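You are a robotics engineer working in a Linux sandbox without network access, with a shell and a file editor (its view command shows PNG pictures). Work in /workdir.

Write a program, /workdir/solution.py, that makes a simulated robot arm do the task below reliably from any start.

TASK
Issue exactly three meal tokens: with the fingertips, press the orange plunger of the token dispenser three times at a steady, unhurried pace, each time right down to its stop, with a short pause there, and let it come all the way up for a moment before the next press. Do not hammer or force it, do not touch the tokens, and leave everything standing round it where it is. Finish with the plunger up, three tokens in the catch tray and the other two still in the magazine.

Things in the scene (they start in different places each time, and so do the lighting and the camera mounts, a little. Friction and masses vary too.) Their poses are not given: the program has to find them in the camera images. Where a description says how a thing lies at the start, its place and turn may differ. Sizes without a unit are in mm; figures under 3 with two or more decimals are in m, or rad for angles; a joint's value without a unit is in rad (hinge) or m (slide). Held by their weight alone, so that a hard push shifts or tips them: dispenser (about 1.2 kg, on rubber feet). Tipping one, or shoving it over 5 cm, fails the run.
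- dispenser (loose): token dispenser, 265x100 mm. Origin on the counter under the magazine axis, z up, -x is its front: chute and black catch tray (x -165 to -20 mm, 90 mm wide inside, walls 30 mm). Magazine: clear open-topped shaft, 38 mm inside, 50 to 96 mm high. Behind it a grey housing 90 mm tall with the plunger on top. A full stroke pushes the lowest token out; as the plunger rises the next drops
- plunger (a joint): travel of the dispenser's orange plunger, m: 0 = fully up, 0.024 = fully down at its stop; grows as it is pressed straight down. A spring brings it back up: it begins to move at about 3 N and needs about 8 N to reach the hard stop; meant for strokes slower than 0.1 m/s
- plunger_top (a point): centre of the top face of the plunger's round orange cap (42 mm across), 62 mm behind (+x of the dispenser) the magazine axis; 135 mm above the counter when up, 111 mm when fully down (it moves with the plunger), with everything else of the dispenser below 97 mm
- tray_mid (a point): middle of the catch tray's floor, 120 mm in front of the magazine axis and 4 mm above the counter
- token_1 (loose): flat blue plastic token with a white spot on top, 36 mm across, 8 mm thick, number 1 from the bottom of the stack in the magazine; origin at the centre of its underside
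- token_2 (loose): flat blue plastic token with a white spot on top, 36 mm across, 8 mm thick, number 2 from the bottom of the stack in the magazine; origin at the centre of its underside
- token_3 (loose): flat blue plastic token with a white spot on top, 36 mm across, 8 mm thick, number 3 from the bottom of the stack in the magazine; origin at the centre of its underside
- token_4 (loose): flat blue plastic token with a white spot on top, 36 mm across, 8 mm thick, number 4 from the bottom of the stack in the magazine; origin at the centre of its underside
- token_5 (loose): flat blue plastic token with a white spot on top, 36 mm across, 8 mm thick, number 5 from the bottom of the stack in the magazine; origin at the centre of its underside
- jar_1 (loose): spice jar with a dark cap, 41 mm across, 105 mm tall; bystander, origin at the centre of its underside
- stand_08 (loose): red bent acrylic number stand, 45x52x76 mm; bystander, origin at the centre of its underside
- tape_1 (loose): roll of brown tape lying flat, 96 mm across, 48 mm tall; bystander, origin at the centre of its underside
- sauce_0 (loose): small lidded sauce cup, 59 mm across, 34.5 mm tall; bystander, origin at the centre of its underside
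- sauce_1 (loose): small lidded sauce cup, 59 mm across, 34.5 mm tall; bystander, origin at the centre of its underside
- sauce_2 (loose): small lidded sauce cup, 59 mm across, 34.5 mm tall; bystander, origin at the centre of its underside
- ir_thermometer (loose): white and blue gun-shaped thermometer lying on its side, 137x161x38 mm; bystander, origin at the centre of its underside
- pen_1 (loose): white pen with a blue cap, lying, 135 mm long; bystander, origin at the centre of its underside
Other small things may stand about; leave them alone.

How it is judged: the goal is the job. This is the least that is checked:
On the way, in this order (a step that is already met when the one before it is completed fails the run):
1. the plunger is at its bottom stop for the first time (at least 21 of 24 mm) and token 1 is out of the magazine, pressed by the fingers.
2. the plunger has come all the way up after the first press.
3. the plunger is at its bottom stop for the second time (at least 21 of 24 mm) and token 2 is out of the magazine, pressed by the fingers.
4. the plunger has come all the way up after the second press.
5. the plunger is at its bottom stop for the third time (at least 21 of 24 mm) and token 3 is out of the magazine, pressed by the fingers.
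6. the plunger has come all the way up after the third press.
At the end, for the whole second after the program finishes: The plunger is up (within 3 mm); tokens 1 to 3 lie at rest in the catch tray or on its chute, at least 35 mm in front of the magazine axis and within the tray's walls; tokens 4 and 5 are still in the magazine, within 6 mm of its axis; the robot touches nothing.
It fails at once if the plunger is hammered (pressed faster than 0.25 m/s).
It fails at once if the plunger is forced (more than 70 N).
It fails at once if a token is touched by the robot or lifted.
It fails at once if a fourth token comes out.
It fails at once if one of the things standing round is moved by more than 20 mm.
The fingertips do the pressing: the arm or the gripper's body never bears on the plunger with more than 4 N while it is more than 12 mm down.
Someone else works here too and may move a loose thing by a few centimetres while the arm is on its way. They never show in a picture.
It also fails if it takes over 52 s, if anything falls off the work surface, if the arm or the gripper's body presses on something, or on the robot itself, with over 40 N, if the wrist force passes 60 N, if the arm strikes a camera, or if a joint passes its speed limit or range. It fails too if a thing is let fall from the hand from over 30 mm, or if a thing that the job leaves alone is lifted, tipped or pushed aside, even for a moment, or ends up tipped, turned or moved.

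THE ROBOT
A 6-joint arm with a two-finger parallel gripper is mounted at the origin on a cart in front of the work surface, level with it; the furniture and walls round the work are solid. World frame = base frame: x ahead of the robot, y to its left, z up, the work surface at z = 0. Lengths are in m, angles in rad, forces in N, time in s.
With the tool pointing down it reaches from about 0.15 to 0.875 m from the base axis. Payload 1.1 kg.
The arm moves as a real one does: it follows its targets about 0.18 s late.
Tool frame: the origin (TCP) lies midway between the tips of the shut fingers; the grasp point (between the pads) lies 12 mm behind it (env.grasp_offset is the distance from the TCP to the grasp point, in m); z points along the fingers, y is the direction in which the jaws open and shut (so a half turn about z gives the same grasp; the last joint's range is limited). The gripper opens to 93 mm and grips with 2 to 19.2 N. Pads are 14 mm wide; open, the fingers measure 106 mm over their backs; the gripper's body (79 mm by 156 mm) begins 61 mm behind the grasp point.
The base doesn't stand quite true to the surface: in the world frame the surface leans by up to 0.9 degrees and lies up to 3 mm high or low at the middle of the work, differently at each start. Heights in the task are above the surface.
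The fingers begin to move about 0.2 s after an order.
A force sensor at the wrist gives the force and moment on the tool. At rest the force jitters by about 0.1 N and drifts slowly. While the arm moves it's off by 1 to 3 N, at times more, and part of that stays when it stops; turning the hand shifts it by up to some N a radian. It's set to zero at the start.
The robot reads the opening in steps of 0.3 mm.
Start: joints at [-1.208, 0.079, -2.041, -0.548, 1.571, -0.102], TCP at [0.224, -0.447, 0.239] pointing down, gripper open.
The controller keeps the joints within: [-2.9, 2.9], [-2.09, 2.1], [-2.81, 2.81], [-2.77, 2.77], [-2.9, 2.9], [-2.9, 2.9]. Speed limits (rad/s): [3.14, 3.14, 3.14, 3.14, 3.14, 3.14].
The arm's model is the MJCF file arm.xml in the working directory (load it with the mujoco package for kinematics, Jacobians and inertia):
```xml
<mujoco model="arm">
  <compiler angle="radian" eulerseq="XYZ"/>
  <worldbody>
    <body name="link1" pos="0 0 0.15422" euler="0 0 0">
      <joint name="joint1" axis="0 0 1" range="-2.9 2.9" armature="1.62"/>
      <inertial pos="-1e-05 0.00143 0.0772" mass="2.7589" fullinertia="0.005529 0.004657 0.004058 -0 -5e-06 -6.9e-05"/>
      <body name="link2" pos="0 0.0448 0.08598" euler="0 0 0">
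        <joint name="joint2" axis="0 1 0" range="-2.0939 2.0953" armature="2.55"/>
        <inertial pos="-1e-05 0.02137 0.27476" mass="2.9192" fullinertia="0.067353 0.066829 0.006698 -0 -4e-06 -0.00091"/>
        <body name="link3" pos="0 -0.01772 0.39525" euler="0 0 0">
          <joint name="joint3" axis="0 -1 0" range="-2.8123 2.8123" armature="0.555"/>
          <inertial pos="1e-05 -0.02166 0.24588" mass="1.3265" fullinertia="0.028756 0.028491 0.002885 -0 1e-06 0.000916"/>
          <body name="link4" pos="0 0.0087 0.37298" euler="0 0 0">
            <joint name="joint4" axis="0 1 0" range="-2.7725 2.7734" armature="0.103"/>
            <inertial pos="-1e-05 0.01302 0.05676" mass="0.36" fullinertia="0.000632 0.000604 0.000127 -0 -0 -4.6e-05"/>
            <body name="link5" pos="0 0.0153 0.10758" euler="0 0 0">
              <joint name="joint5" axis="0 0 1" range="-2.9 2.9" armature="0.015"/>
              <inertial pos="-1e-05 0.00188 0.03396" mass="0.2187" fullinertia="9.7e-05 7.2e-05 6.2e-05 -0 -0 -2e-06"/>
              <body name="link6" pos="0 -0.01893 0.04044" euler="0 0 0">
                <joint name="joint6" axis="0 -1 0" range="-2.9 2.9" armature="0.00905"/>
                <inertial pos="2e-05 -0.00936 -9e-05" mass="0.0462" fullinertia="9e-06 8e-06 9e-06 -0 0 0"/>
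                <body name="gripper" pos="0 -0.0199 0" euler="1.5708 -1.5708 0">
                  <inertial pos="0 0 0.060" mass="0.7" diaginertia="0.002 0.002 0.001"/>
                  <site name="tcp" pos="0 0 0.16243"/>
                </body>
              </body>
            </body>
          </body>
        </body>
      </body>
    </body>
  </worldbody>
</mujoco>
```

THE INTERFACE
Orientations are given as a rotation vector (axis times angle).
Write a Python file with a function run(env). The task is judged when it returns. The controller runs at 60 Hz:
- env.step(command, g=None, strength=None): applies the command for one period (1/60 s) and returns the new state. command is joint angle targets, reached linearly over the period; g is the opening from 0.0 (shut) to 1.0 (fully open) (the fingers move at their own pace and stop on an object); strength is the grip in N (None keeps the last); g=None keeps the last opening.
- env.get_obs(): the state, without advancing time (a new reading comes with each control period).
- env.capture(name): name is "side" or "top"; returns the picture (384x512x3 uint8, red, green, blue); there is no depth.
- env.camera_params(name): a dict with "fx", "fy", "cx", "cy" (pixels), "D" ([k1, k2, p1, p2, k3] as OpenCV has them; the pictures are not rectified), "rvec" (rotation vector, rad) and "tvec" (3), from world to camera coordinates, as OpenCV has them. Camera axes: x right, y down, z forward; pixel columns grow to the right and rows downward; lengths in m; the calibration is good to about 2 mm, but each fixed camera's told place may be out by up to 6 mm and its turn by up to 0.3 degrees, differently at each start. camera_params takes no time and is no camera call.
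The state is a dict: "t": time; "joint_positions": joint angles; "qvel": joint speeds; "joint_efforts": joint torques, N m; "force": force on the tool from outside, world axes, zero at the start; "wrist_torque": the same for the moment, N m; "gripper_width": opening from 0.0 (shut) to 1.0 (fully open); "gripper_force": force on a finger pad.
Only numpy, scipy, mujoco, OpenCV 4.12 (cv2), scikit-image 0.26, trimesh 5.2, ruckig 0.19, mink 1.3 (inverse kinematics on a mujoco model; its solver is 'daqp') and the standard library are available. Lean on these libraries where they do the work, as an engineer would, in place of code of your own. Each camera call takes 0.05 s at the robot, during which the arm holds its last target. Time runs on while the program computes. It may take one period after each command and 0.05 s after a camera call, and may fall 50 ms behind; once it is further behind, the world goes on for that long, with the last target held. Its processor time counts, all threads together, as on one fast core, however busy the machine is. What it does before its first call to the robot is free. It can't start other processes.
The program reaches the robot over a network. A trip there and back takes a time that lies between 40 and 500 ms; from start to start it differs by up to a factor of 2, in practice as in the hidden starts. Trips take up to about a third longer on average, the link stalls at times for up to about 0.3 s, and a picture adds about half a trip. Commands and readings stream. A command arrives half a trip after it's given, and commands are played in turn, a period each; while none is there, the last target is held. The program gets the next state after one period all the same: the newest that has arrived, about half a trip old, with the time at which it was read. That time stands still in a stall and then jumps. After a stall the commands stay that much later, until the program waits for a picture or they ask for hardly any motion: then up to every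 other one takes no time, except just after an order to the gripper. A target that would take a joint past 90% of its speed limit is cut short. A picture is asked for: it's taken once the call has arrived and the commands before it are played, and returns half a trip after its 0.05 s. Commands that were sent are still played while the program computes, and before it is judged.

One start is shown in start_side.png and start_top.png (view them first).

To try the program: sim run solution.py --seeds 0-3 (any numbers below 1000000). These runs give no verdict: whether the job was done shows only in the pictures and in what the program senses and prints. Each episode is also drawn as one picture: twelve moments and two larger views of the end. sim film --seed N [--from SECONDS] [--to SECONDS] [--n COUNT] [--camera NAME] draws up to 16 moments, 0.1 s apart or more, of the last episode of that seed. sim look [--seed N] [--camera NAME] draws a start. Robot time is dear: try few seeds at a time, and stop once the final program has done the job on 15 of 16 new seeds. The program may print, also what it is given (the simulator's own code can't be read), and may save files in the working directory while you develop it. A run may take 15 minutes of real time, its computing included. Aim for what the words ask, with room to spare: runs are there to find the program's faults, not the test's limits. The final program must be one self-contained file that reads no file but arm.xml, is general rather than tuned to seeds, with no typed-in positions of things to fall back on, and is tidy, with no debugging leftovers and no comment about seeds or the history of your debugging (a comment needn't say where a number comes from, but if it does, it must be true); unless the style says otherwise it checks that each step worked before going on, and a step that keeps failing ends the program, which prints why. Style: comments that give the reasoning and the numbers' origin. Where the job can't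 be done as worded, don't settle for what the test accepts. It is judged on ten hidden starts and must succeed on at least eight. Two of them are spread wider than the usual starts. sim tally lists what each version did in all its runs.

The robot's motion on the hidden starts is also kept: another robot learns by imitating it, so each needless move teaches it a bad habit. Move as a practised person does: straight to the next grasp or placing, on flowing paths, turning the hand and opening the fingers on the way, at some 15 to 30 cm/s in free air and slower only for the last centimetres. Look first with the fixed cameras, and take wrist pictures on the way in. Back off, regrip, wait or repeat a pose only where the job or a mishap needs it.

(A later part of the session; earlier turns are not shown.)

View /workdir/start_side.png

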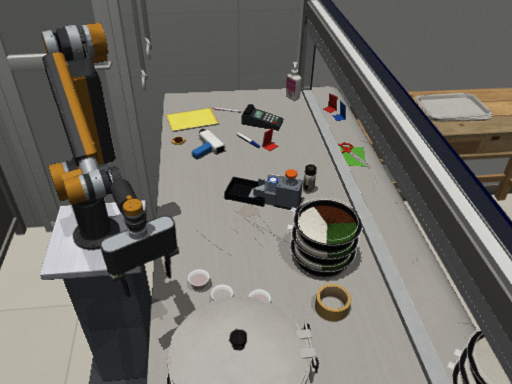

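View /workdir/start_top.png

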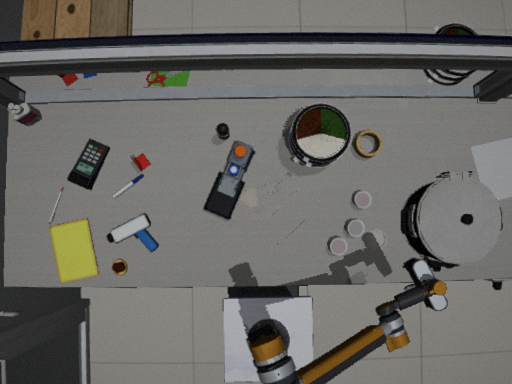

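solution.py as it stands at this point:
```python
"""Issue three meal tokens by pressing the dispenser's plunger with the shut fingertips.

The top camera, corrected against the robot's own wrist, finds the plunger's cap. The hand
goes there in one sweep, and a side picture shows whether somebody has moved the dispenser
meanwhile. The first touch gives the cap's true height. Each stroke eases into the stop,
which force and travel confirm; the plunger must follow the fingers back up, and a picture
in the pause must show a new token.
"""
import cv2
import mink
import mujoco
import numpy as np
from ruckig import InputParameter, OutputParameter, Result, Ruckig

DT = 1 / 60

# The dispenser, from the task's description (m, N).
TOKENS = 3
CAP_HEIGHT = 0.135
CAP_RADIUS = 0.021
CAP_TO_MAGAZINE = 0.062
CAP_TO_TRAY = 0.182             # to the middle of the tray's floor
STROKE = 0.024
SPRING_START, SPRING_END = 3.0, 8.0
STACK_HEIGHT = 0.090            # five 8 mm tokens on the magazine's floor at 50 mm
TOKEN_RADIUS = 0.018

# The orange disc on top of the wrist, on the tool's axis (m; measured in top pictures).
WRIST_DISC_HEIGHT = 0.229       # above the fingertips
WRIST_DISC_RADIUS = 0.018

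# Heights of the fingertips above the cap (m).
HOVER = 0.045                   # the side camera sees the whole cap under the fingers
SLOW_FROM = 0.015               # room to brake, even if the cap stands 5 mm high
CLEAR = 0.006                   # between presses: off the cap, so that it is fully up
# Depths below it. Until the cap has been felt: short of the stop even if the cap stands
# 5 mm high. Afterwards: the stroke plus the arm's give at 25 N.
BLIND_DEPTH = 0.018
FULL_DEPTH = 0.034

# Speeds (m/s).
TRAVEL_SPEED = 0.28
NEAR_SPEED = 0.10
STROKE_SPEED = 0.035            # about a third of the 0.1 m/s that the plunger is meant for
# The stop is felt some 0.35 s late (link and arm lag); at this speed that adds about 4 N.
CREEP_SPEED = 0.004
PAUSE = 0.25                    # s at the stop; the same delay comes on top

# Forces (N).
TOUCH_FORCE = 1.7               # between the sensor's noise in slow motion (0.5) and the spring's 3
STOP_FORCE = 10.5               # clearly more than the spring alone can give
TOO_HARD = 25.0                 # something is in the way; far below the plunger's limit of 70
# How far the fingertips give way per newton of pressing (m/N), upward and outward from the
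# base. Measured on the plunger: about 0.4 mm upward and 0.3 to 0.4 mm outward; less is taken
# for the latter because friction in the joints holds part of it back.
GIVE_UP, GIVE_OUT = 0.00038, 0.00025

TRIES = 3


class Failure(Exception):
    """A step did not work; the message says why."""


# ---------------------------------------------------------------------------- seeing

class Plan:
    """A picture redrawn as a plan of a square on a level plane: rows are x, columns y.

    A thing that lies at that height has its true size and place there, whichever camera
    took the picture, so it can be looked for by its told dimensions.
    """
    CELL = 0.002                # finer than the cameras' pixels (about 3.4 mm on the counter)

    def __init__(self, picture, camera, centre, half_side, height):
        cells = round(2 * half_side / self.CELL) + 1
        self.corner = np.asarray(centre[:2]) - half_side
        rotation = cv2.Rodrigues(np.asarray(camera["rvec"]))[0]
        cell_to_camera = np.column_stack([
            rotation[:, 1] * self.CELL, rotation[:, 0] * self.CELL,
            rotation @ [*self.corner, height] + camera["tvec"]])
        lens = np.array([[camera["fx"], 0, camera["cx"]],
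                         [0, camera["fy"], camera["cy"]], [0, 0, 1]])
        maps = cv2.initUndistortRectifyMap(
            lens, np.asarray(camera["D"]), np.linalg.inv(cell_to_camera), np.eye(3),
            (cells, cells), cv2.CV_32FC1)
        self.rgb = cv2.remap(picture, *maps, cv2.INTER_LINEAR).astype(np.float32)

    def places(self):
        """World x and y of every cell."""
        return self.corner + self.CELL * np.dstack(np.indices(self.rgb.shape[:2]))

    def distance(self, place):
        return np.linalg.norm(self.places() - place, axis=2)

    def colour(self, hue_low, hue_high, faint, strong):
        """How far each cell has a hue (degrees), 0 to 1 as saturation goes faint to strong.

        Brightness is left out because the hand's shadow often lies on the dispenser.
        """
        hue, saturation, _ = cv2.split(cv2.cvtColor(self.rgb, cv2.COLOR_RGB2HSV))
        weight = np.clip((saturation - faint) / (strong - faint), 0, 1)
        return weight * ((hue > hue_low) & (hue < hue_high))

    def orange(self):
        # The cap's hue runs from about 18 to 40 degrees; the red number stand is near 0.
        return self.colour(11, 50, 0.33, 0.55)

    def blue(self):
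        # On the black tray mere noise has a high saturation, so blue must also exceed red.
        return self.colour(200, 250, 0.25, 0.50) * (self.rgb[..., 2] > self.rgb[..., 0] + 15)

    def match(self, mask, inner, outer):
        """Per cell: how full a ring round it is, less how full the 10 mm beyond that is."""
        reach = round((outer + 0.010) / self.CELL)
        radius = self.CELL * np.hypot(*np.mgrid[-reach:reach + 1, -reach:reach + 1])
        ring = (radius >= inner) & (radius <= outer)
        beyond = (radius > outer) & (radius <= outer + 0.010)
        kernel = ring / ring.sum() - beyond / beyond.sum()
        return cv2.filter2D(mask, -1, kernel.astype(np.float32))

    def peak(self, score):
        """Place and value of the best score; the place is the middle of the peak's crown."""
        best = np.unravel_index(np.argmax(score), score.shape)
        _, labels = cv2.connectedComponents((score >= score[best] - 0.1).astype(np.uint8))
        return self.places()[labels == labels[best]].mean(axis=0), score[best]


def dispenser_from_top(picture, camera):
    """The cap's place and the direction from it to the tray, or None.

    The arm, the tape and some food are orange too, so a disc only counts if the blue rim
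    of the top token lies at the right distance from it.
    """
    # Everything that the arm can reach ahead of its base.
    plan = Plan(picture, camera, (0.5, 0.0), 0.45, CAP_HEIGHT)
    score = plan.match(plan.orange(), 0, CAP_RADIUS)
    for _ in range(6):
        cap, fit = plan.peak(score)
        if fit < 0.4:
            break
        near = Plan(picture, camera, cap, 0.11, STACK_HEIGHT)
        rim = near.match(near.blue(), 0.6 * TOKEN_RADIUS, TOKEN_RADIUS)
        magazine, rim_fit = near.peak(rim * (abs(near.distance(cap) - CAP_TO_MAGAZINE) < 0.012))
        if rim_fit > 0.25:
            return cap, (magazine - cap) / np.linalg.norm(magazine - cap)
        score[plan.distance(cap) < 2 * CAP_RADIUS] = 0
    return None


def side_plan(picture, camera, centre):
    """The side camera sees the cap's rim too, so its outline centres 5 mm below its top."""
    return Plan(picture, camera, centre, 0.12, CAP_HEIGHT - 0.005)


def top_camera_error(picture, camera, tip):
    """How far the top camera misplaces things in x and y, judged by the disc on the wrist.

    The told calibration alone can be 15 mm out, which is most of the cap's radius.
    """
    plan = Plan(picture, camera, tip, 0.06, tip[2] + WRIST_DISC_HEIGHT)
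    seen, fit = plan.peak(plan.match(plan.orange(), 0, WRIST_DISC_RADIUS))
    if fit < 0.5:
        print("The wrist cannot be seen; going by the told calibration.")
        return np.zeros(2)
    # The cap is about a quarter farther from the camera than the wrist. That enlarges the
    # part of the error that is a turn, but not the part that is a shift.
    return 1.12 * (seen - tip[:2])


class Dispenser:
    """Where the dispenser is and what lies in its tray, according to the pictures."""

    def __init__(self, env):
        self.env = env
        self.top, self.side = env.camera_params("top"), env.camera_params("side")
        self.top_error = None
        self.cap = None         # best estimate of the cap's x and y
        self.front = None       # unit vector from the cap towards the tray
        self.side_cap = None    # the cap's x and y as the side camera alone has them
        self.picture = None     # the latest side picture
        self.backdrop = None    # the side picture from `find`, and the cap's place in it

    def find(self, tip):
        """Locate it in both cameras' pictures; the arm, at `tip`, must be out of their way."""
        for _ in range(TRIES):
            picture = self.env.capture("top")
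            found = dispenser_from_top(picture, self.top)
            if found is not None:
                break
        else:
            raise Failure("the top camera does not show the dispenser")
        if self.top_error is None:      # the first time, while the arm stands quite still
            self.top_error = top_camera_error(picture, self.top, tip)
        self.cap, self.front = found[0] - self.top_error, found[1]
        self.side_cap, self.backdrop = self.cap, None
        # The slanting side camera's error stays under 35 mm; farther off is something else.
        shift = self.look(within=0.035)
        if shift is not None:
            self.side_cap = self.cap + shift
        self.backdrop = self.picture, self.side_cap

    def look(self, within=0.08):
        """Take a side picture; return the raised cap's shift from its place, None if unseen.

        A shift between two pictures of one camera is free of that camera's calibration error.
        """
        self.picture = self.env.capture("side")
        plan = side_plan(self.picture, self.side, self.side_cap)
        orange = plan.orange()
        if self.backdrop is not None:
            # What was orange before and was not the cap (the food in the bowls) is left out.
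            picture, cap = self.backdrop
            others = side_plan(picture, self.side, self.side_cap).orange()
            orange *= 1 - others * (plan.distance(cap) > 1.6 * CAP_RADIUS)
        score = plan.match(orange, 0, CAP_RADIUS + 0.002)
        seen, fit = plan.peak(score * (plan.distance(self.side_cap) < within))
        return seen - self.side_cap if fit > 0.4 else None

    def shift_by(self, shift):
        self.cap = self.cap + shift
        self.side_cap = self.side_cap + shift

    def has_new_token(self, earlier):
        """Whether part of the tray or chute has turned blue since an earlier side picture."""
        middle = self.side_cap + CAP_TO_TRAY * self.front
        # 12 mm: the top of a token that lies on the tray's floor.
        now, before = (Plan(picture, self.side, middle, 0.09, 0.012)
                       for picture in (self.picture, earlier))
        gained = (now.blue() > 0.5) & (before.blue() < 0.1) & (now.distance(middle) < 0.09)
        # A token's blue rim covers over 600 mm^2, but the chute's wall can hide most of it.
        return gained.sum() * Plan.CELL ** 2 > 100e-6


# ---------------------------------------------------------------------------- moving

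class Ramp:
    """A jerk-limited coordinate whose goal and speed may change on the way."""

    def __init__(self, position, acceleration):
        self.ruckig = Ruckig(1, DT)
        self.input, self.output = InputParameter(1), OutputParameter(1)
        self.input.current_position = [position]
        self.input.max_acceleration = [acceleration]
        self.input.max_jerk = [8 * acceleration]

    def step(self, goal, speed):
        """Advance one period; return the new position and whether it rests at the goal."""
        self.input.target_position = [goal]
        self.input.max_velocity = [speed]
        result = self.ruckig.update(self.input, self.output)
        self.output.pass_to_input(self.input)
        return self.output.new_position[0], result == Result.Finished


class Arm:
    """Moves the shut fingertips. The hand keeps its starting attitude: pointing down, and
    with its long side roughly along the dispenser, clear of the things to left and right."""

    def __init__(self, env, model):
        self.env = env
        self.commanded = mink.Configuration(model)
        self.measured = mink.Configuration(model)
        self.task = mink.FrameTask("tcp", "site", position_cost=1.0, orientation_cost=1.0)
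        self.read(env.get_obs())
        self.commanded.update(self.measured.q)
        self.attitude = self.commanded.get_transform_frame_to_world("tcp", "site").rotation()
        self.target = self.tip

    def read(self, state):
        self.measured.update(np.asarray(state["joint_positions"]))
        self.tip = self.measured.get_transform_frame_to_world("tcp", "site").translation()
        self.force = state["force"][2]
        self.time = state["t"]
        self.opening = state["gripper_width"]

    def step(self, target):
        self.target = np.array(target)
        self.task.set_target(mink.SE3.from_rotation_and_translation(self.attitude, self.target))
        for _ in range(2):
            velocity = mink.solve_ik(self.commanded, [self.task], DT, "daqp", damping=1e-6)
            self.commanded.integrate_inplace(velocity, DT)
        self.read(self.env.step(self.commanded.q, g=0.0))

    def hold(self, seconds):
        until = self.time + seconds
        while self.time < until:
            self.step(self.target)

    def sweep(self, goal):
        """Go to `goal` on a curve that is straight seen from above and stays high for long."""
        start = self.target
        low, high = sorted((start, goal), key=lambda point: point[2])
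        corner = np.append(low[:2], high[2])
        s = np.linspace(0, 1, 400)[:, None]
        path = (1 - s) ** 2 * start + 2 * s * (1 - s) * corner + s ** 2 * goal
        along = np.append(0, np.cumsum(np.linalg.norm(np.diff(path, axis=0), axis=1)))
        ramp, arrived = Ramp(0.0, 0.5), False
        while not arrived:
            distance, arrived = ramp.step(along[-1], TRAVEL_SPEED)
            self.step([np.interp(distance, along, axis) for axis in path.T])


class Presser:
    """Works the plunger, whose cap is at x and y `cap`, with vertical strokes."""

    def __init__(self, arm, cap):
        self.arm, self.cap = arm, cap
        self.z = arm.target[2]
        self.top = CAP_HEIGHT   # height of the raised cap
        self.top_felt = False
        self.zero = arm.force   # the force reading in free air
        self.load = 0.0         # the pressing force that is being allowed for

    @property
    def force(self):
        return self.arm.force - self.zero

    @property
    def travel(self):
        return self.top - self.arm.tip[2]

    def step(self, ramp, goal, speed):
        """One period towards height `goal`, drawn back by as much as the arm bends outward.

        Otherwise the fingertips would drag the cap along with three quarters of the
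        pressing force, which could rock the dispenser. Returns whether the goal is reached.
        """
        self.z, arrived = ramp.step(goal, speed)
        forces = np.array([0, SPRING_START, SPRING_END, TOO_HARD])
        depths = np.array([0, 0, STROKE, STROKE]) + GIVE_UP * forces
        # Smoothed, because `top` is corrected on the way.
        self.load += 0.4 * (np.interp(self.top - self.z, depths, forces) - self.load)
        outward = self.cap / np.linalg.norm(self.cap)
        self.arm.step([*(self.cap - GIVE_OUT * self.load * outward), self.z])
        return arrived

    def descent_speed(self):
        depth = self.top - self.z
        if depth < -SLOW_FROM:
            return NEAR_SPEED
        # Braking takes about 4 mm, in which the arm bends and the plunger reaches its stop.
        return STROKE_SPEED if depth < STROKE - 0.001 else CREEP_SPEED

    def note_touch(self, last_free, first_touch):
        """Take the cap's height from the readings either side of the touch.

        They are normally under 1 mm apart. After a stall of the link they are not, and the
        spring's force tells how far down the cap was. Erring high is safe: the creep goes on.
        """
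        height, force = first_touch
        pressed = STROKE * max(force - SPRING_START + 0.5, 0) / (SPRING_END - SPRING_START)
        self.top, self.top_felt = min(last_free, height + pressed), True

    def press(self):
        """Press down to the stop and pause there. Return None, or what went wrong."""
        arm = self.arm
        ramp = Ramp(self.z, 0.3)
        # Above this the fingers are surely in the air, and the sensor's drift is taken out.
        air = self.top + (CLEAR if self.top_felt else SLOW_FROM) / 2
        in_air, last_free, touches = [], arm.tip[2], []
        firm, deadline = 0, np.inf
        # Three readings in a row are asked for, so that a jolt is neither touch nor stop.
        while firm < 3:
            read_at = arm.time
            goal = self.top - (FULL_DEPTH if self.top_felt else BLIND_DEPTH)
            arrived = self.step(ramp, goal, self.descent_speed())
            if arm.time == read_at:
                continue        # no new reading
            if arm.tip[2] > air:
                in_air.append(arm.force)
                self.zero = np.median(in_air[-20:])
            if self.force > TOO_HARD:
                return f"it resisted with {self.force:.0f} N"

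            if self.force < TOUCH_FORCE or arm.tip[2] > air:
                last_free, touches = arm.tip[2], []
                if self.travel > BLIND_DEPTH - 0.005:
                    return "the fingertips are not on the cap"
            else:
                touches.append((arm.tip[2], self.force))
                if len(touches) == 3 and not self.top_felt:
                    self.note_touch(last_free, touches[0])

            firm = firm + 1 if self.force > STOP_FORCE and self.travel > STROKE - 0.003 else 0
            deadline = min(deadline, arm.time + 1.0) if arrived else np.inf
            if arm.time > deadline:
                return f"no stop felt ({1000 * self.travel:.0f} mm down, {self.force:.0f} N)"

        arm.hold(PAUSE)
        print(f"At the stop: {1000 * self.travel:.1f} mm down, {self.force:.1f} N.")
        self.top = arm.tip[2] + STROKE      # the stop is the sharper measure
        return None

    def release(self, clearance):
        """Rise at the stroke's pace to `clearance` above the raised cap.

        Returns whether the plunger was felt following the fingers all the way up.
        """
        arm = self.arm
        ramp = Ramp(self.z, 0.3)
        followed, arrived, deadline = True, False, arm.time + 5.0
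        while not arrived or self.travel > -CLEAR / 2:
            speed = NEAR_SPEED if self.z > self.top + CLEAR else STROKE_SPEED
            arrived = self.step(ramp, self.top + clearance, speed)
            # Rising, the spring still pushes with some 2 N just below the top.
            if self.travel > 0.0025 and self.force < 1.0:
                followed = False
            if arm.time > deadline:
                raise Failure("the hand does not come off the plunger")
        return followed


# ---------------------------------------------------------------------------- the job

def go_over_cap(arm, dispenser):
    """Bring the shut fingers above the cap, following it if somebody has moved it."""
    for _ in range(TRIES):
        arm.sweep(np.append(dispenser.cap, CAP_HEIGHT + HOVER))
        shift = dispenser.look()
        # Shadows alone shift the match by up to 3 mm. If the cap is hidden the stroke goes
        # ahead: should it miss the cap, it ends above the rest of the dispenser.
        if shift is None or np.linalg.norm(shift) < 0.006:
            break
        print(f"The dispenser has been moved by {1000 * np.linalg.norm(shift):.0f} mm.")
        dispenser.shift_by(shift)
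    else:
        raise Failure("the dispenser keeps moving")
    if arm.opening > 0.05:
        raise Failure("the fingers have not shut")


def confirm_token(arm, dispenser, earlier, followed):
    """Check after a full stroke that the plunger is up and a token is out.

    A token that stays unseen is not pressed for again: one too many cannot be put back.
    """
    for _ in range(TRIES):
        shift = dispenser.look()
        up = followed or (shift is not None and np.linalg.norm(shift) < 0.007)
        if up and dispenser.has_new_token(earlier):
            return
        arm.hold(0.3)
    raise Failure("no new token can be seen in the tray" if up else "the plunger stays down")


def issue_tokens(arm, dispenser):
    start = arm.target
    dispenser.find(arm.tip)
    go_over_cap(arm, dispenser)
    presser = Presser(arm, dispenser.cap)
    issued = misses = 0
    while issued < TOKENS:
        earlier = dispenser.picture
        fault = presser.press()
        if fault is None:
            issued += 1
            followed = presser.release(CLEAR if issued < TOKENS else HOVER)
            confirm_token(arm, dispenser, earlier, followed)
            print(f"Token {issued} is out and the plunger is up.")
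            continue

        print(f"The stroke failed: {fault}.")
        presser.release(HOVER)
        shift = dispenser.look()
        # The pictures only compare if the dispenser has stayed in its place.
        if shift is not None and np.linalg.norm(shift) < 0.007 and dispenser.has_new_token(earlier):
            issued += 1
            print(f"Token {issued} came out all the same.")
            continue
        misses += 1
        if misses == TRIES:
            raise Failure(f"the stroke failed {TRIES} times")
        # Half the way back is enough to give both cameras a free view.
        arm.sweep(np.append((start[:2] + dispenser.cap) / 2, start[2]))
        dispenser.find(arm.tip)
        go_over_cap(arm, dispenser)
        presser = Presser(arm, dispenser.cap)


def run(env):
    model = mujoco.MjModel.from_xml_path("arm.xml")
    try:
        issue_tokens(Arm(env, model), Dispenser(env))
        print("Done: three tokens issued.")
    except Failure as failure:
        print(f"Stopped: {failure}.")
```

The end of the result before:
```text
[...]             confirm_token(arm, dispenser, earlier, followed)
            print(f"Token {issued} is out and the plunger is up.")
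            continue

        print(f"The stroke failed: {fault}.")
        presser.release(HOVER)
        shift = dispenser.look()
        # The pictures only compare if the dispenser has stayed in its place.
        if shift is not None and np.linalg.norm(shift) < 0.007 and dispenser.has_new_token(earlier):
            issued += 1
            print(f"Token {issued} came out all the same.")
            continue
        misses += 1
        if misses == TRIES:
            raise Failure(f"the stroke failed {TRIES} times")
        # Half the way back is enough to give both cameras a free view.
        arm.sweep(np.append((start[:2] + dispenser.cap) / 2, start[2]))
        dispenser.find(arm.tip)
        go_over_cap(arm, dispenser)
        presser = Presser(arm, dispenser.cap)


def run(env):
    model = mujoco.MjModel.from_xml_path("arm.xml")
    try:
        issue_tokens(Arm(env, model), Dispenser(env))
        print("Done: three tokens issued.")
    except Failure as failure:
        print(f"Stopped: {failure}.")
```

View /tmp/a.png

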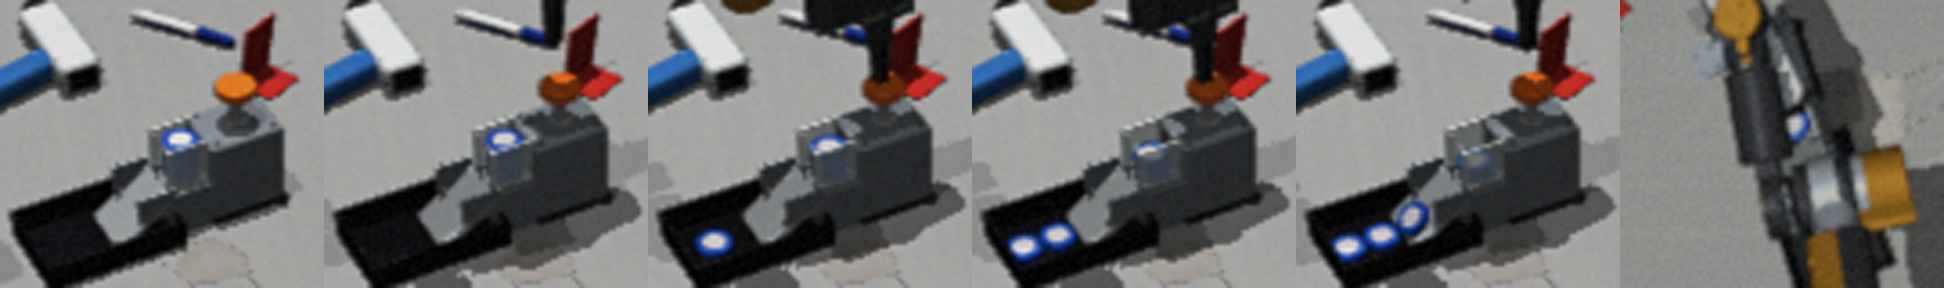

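```bash
cd /workdir; python - <<'E'
s=open('solution.py').read()
def rep(a,b):
    global s
    assert s.count(a)==1,a
    s=s.replace(a,b)
rep("WRIST_DISC_HEIGHT = 0.229","WRIST_DISC_HEIGHT = 0.231")
rep('''# base. Measured on the plunger: about 0.4 mm upward and 0.3 to 0.4 mm outward; less is taken
# for the latter because friction in the joints holds part of it back.
GIVE_UP, GIVE_OUT = 0.00038, 0.00025''','''# base. Measured on the plunger: about 0.4 mm upward and 0.3 to 0.4 mm outward.
GIVE_UP, GIVE_OUT = 0.00038, 0.00030''')
rep("    # Everything that the arm can reach ahead of its base.\n","    # Searched: a 0.9 m square ahead of the base, out to beyond the arm's reach.\n")
rep("self.top_error = None\n","self.top_error = None   # what the top camera's x and y are out by\n")
rep('''shift = dispenser.look()
        # The pictures only compare if the dispenser has stayed in its place.
        if shift is not None and np.linalg.norm(shift) < 0.007 and dispenser.has_new_token(earlier):''','''# The pictures only compare if the dispenser has stayed in its place.
        if in_place(dispenser.look()) and dispenser.has_new_token(earlier):''')
rep('''        shift = dispenser.look()
        up = followed or (shift is not None and np.linalg.norm(shift) < 0.007)
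''','''        up = in_place(dispenser.look()) or followed
''')
rep('''        # Shadows alone shift the match by up to 3 mm. If the cap is hidden the stroke goes
        # ahead: should it miss the cap, it ends above the rest of the dispenser.
        if shift is None or np.linalg.norm(shift) < 0.006:''','''        # If the cap is hidden the stroke goes ahead: should it miss, it ends above the rest
        # of the dispenser.
        if shift is None or in_place(shift):''')
rep('''def go_over_cap''','''def in_place(shift):
    """Shadows and the fingers in front of the cap shift its match by up to about 5 mm."""
    return shift is not None and np.linalg.norm(shift) < 0.007


def go_over_cap''')
open('solution.py','w').write(s)
E
sim run solution.py --seeds 2000-2007
```

```text
seed 2000: ran (16.95 s)
  peaks (forces smoothed over 0.04 s; joint_speed as a share of its limit): {'wrist_N': 14.92, 'joint_speed': 0.2}
  printed:
    At the stop: 24.5 mm down, 13.0 N.
    Token 1 is out and the plunger is up.
    At the stop: 24.0 mm down, 13.6 N.
    Token 2 is out and the plunger is up.
    At the stop: 24.0 mm down, 12.9 N.
    Token 3 is out and the plunger is up.
    Done: three tokens issued.
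seed 2001: ran (17.36 s)
  peaks (forces smoothed over 0.04 s; joint_speed as a share of its limit): {'wrist_N': 16.69, 'joint_speed': 0.19}
  printed:
    At the stop: 24.8 mm down, 13.8 N.
    Token 1 is out and the plunger is up.
    At the stop: 24.0 mm down, 13.7 N.
    Token 2 is out and the plunger is up.
    At the stop: 24.0 mm down, 14.6 N.
    Token 3 is out and the plunger is up.
    Done: three tokens issued.
seed 2002: ran (17.62 s)
  peaks (forces smoothed over 0.04 s; joint_speed as a share of its limit): {'wrist_N': 14.19, 'joint_speed': 0.22}
  printed:
    At the stop: 24.5 mm down, 13.1 N.
    Token 1 is out and the plunger is up.
    At the stop: 24.0 mm down, 13.2 N.
    Token 2 is out and the plunger is up.
    At the stop: 24.0 mm down, 13.3 N.
    Token 3 is out and the plunger is up.
    Done: three tokens issued.
seed 2003: ran (17.09 s)
  peaks (forces smoothed over 0.04 s; joint_speed as a share of its limit): {'wrist_N': 16.16, 'joint_speed': 0.23}
  printed:
    At the stop: 23.9 mm down, 13.9 N.
    Token 1 is out and the plunger is up.
    At the stop: 24.0 mm down, 12.9 N.
    Token 2 is out and the plunger is up.
    At the stop: 24.0 mm down, 12.8 N.
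    Token 3 is out and the plunger is up.
    Done: three tokens issued.
seed 2004: ran (16.64 s)
  peaks (forces smoothed over 0.04 s; joint_speed as a share of its limit): {'wrist_N': 16.81, 'joint_speed': 0.19}
  printed:
    At the stop: 23.8 mm down, 14.5 N.
    Token 1 is out and the plunger is up.
    At the stop: 24.0 mm down, 12.7 N.
    Token 2 is out and the plunger is up.
    At the stop: 24.0 mm down, 12.6 N.
    Token 3 is out and the plunger is up.
    Done: three tokens issued.
seed 2005: ran (18.47 s)
  peaks (forces smoothed over 0.04 s; joint_speed as a share of its limit): {'wrist_N': 15.6, 'joint_speed': 0.19}
  printed:
    At the stop: 24.7 mm down, 14.9 N.
    Token 1 is out and the plunger is up.
    At the stop: 24.0 mm down, 14.8 N.
    Token 2 is out and the plunger is up.
    At the stop: 24.0 mm down, 14.2 N.
    Token 3 is out and the plunger is up.
    Done: three tokens issued.
seed 2006: ran (18.71 s)
  peaks (forces smoothed over 0.04 s; joint_speed as a share of its limit): {'wrist_N': 16.61, 'joint_speed': 0.2}
  printed:
    At the stop: 23.9 mm down, 14.6 N.
    Token 1 is out and the plunger is up.
    At the stop: 24.0 mm down, 15.0 N.
    Token 2 is out and the plunger is up.
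    At the stop: 24.0 mm down, 14.5 N.
    Token 3 is out and the plunger is up.
    Done: three tokens issued.
seed 2007: ran (16.6 s)
  peaks (forces smoothed over 0.04 s; joint_speed as a share of its limit): {'wrist_N': 14.14, 'joint_speed': 0.19}
  printed:
    At the stop: 23.6 mm down, 12.2 N.
    Token 1 is out and the plunger is up.
    At the stop: 24.0 mm down, 13.3 N.
    Token 2 is out and the plunger is up.
    At the stop: 24.0 mm down, 13.4 N.
    Token 3 is out and the plunger is up.
    Done: three tokens issued.
seed 2000 drawn, picture: /workdir/pics/film_31_2000.png
seed 2001 drawn, picture: /workdir/pics/film_31_2001.png
seed 2002 drawn, picture: /workdir/pics/film_31_2002.png
seed 2003 drawn, picture: /workdir/pics/film_31_2003.png
seed 2004 drawn, picture: /workdir/pics/film_31_2004.png
seed 2005 drawn, picture: /workdir/pics/film_31_2005.png
seed 2006 drawn, picture: /workdir/pics/film_31_2006.png
seed 2007 drawn, picture: /workdir/pics/film_31_2007.png
8 run
```

```bash
cd /workdir; sim run solution.py --seeds 2008-2015 | grep -v "is out and"; python - <<'E'
import cv2,numpy as np,glob
t=[]
for s in range(2000,2016):
    im=cv2.imread(glob.glob(f'pics/film_*_{s}.png')[0]); t.append(cv2.resize(im[675+120:675+300,600+200:600+440],None,fx=2,fy=2,interpolation=cv2.INTER_CUBIC))
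cv2.imwrite('/tmp/a.png',np.vstack([np.hstack(t[i:i+4]) for i in range(0,16,4)]))
E
cp pics/film_*_2009.png /tmp/b.png
```

View /tmp/a.png

View /tmp/b.png

```text
seed 2008: ran (17.99 s)
  peaks (forces smoothed over 0.04 s; joint_speed as a share of its limit): {'wrist_N': 16.48, 'joint_speed': 0.2}
  printed:
    At the stop: 24.2 mm down, 14.5 N.
    At the stop: 24.0 mm down, 14.5 N.
    At the stop: 24.0 mm down, 15.2 N.
    Done: three tokens issued.
seed 2009: ran (16.74 s)
  peaks (forces smoothed over 0.04 s; joint_speed as a share of its limit): {'wrist_N': 15.39, 'joint_speed': 0.2}
  printed:
    At the stop: 24.2 mm down, 13.7 N.
    At the stop: 24.0 mm down, 12.9 N.
    At the stop: 24.0 mm down, 13.0 N.
    Done: three tokens issued.
seed 2010: ran (16.72 s)
  peaks (forces smoothed over 0.04 s; joint_speed as a share of its limit): {'wrist_N': 14.26, 'joint_speed': 0.22}
  printed:
    At the stop: 24.6 mm down, 13.1 N.
    At the stop: 24.0 mm down, 13.6 N.
    At the stop: 24.0 mm down, 12.6 N.
    Done: three tokens issued.
seed 2011: ran (17.53 s)
  peaks (forces smoothed over 0.04 s; joint_speed as a share of its limit): {'wrist_N': 15.89, 'joint_speed': 0.19}
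  printed:
    At the stop: 24.2 mm down, 12.3 N.
    At the stop: 24.1 mm down, 14.7 N.
    At the stop: 24.0 mm down, 14.4 N.
    Done: three tokens issued.
seed 2012: ran (16.91 s)
  peaks (forces smoothed over 0.04 s; joint_speed as a share of its limit): {'wrist_N': 15.72, 'joint_speed': 0.2}
  printed:
    At the stop: 24.3 mm down, 13.3 N.
    At the stop: 24.0 mm down, 14.1 N.
    At the stop: 24.0 mm down, 13.6 N.
    Done: three tokens issued.
seed 2013: ran (16.07 s)
  peaks (forces smoothed over 0.04 s; joint_speed as a share of its limit): {'wrist_N': 16.0, 'joint_speed': 0.2}
  printed:
    At the stop: 25.0 mm down, 13.7 N.
    At the stop: 24.0 mm down, 14.2 N.
    At the stop: 24.0 mm down, 13.6 N.
    Done: three tokens issued.
seed 2014: ran (18.34 s)
  peaks (forces smoothed over 0.04 s; joint_speed as a share of its limit): {'wrist_N': 17.92, 'joint_speed': 0.21}
  printed:
    At the stop: 23.6 mm down, 15.4 N.
    At the stop: 24.0 mm down, 15.1 N.
    At the stop: 24.0 mm down, 15.1 N.
    Done: three tokens issued.
seed 2015: ran (16.69 s)
  peaks (forces smoothed over 0.04 s; joint_speed as a share of its limit): {'wrist_N': 14.78, 'joint_speed': 0.2}
  printed:
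    At the stop: 24.2 mm down, 12.1 N.
    At the stop: 24.0 mm down, 13.1 N.
    At the stop: 24.0 mm down, 13.5 N.
    Done: three tokens issued.
seed 2008 drawn, picture: /workdir/pics/film_39_2008.png
seed 2009 drawn, picture: /workdir/pics/film_39_2009.png
seed 2010 drawn, picture: /workdir/pics/film_39_2010.png
seed 2011 drawn, picture: /workdir/pics/film_39_2011.png
seed 2012 drawn, picture: /workdir/pics/film_39_2012.png
seed 2013 drawn, picture: /workdir/pics/film_39_2013.png
seed 2014 drawn, picture: /workdir/pics/film_39_2014.png
seed 2015 drawn, picture: /workdir/pics/film_39_2015.png
8 run
```

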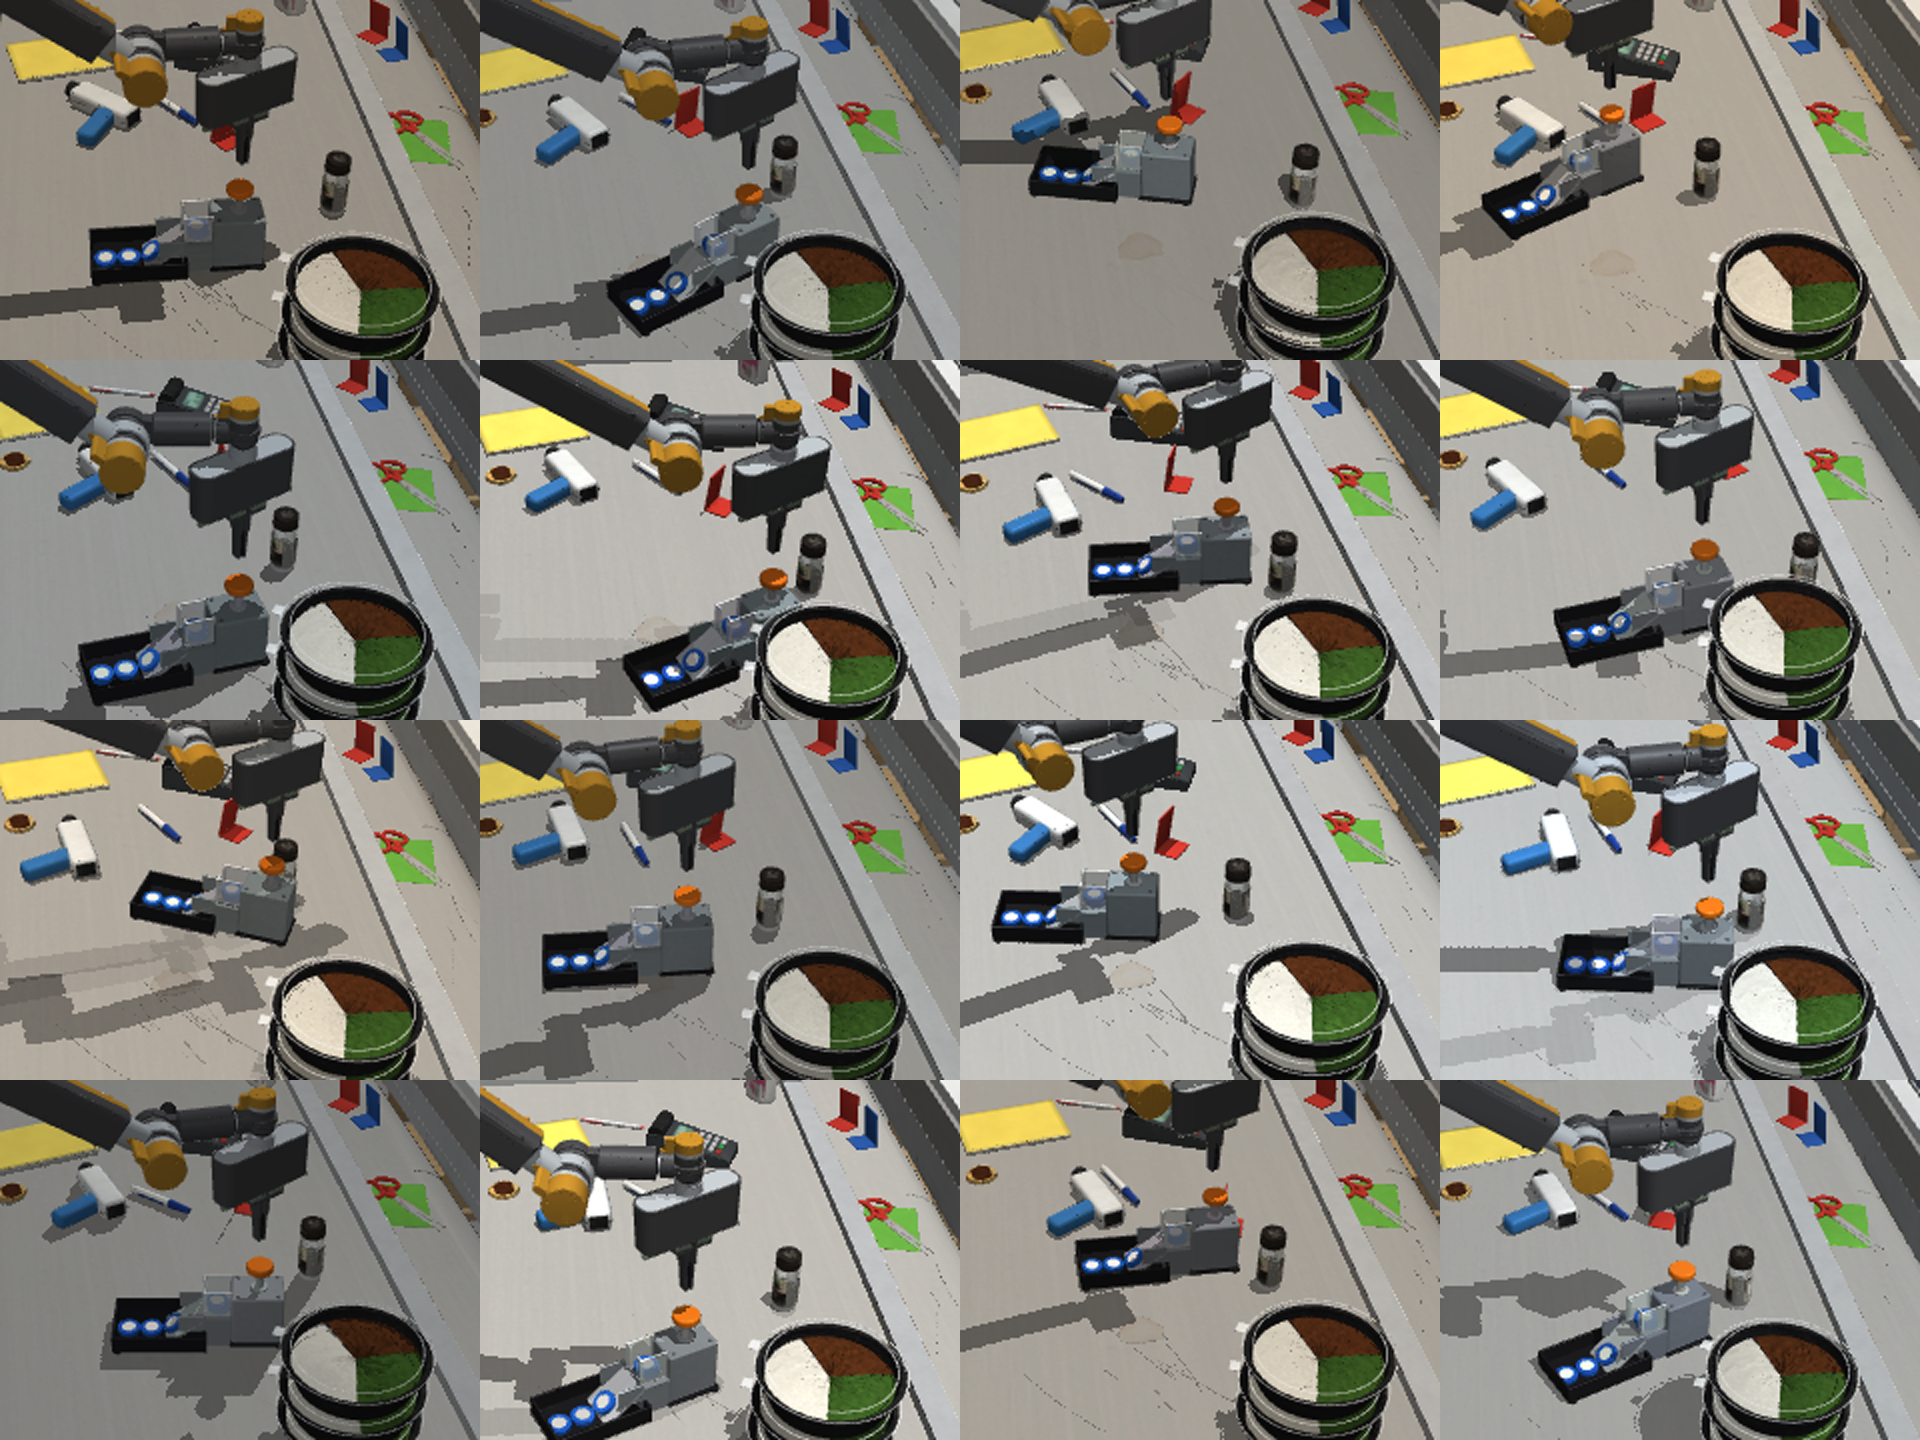

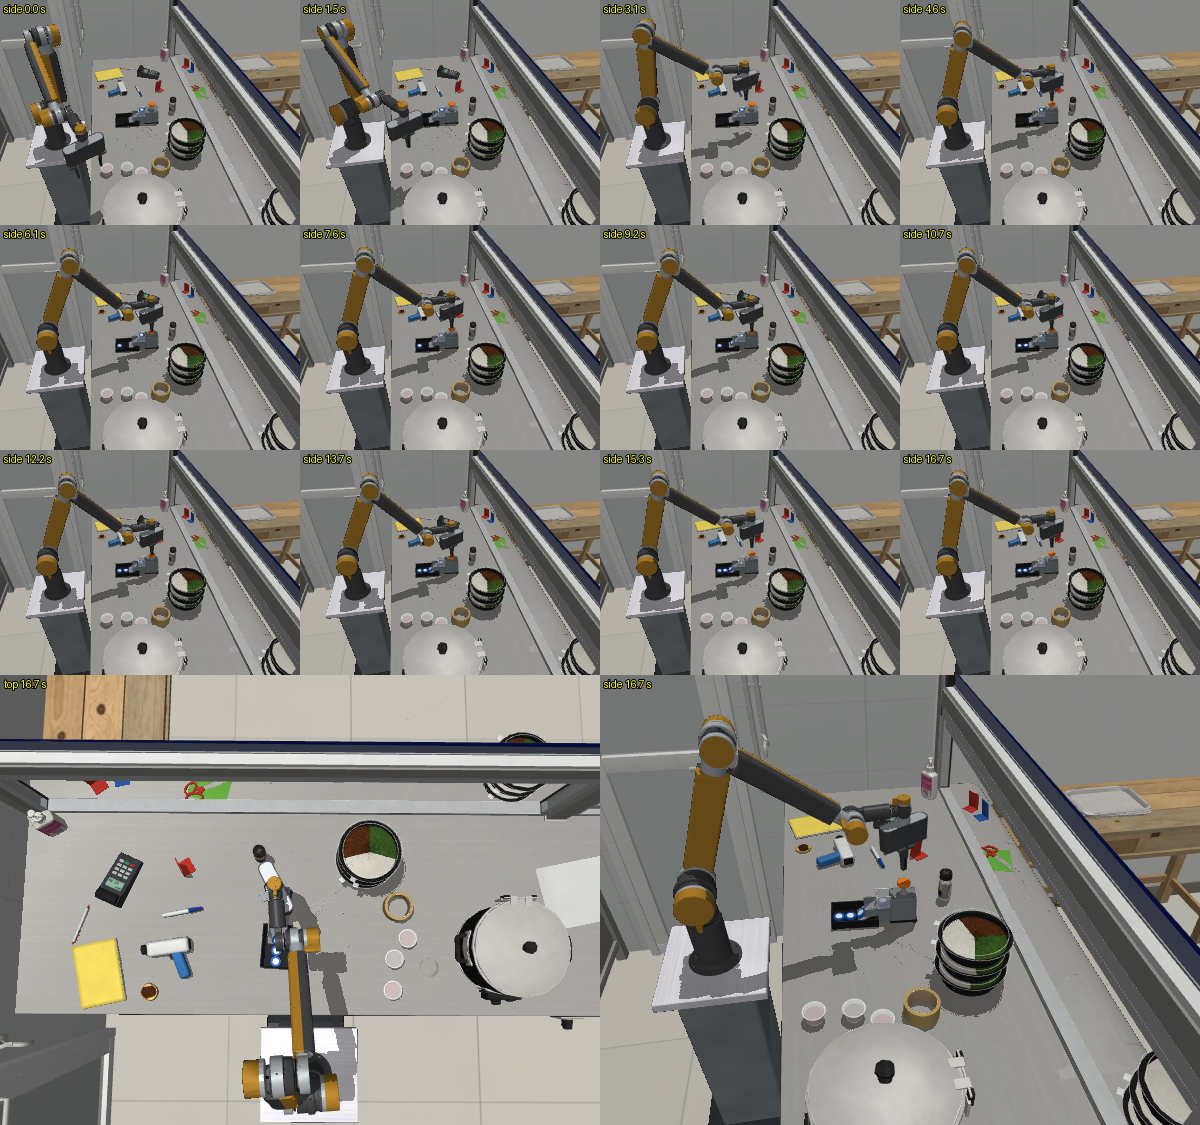

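```bash
cd /workdir; sim tally; rm -rf dev __pycache__; grep -n -i "seed\|debug\|pickle" solution.py; ls
```

```text
version 1, dev/cap.py: 4 runs, on seeds 1-4; peak wrist force 0 N, highest fall 0 mm, largest shift of a thing to be left alone 0 mm
version 2, dev/exp.py: 2 runs, on seeds 1-2; peak wrist force 24 N, highest fall 6 mm, largest shift of a thing to be left alone 0 mm
version 3, dev/exp2.py: 2 runs, on seeds 3-4; peak wrist force 0 N, highest fall 0 mm, largest shift of a thing to be left alone 0 mm
version 4, dev/exp2.py: 2 runs, on seeds 3-4; peak wrist force 29 N, highest fall 4 mm, largest shift of a thing to be left alone 0 mm
version 5, dev/rec.py: 6 runs, on seeds 30-35; peak wrist force 18 N, highest fall 6 mm, largest shift of a thing to be left alone 0 mm
version 6, dev/rec.py: 4 runs, on seeds 100-103; peak wrist force 21 N, highest fall 6 mm, largest shift of a thing to be left alone 0 mm
version 7, dev/f1.py: 1 runs, on seeds 104; peak wrist force 15 N, highest fall 5 mm, largest shift of a thing to be left alone 0 mm
version 8, dev/f2.py: 1 runs, on seeds 105; peak wrist force 15 N, highest fall 6 mm, largest shift of a thing to be left alone 0 mm
version 9, dev/rec.py: 1 runs, on seeds 103; peak wrist force 19 N, highest fall 6 mm, largest shift of a thing to be left alone 0 mm
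version 10, solution.py as it stands: 16 runs, on seeds 2000-2015; peak wrist force 18 N, highest fall 6 mm, largest shift of a thing to be left alone 0 mm
arm.xml
pics
solution.py
start_side.png
start_top.png
```

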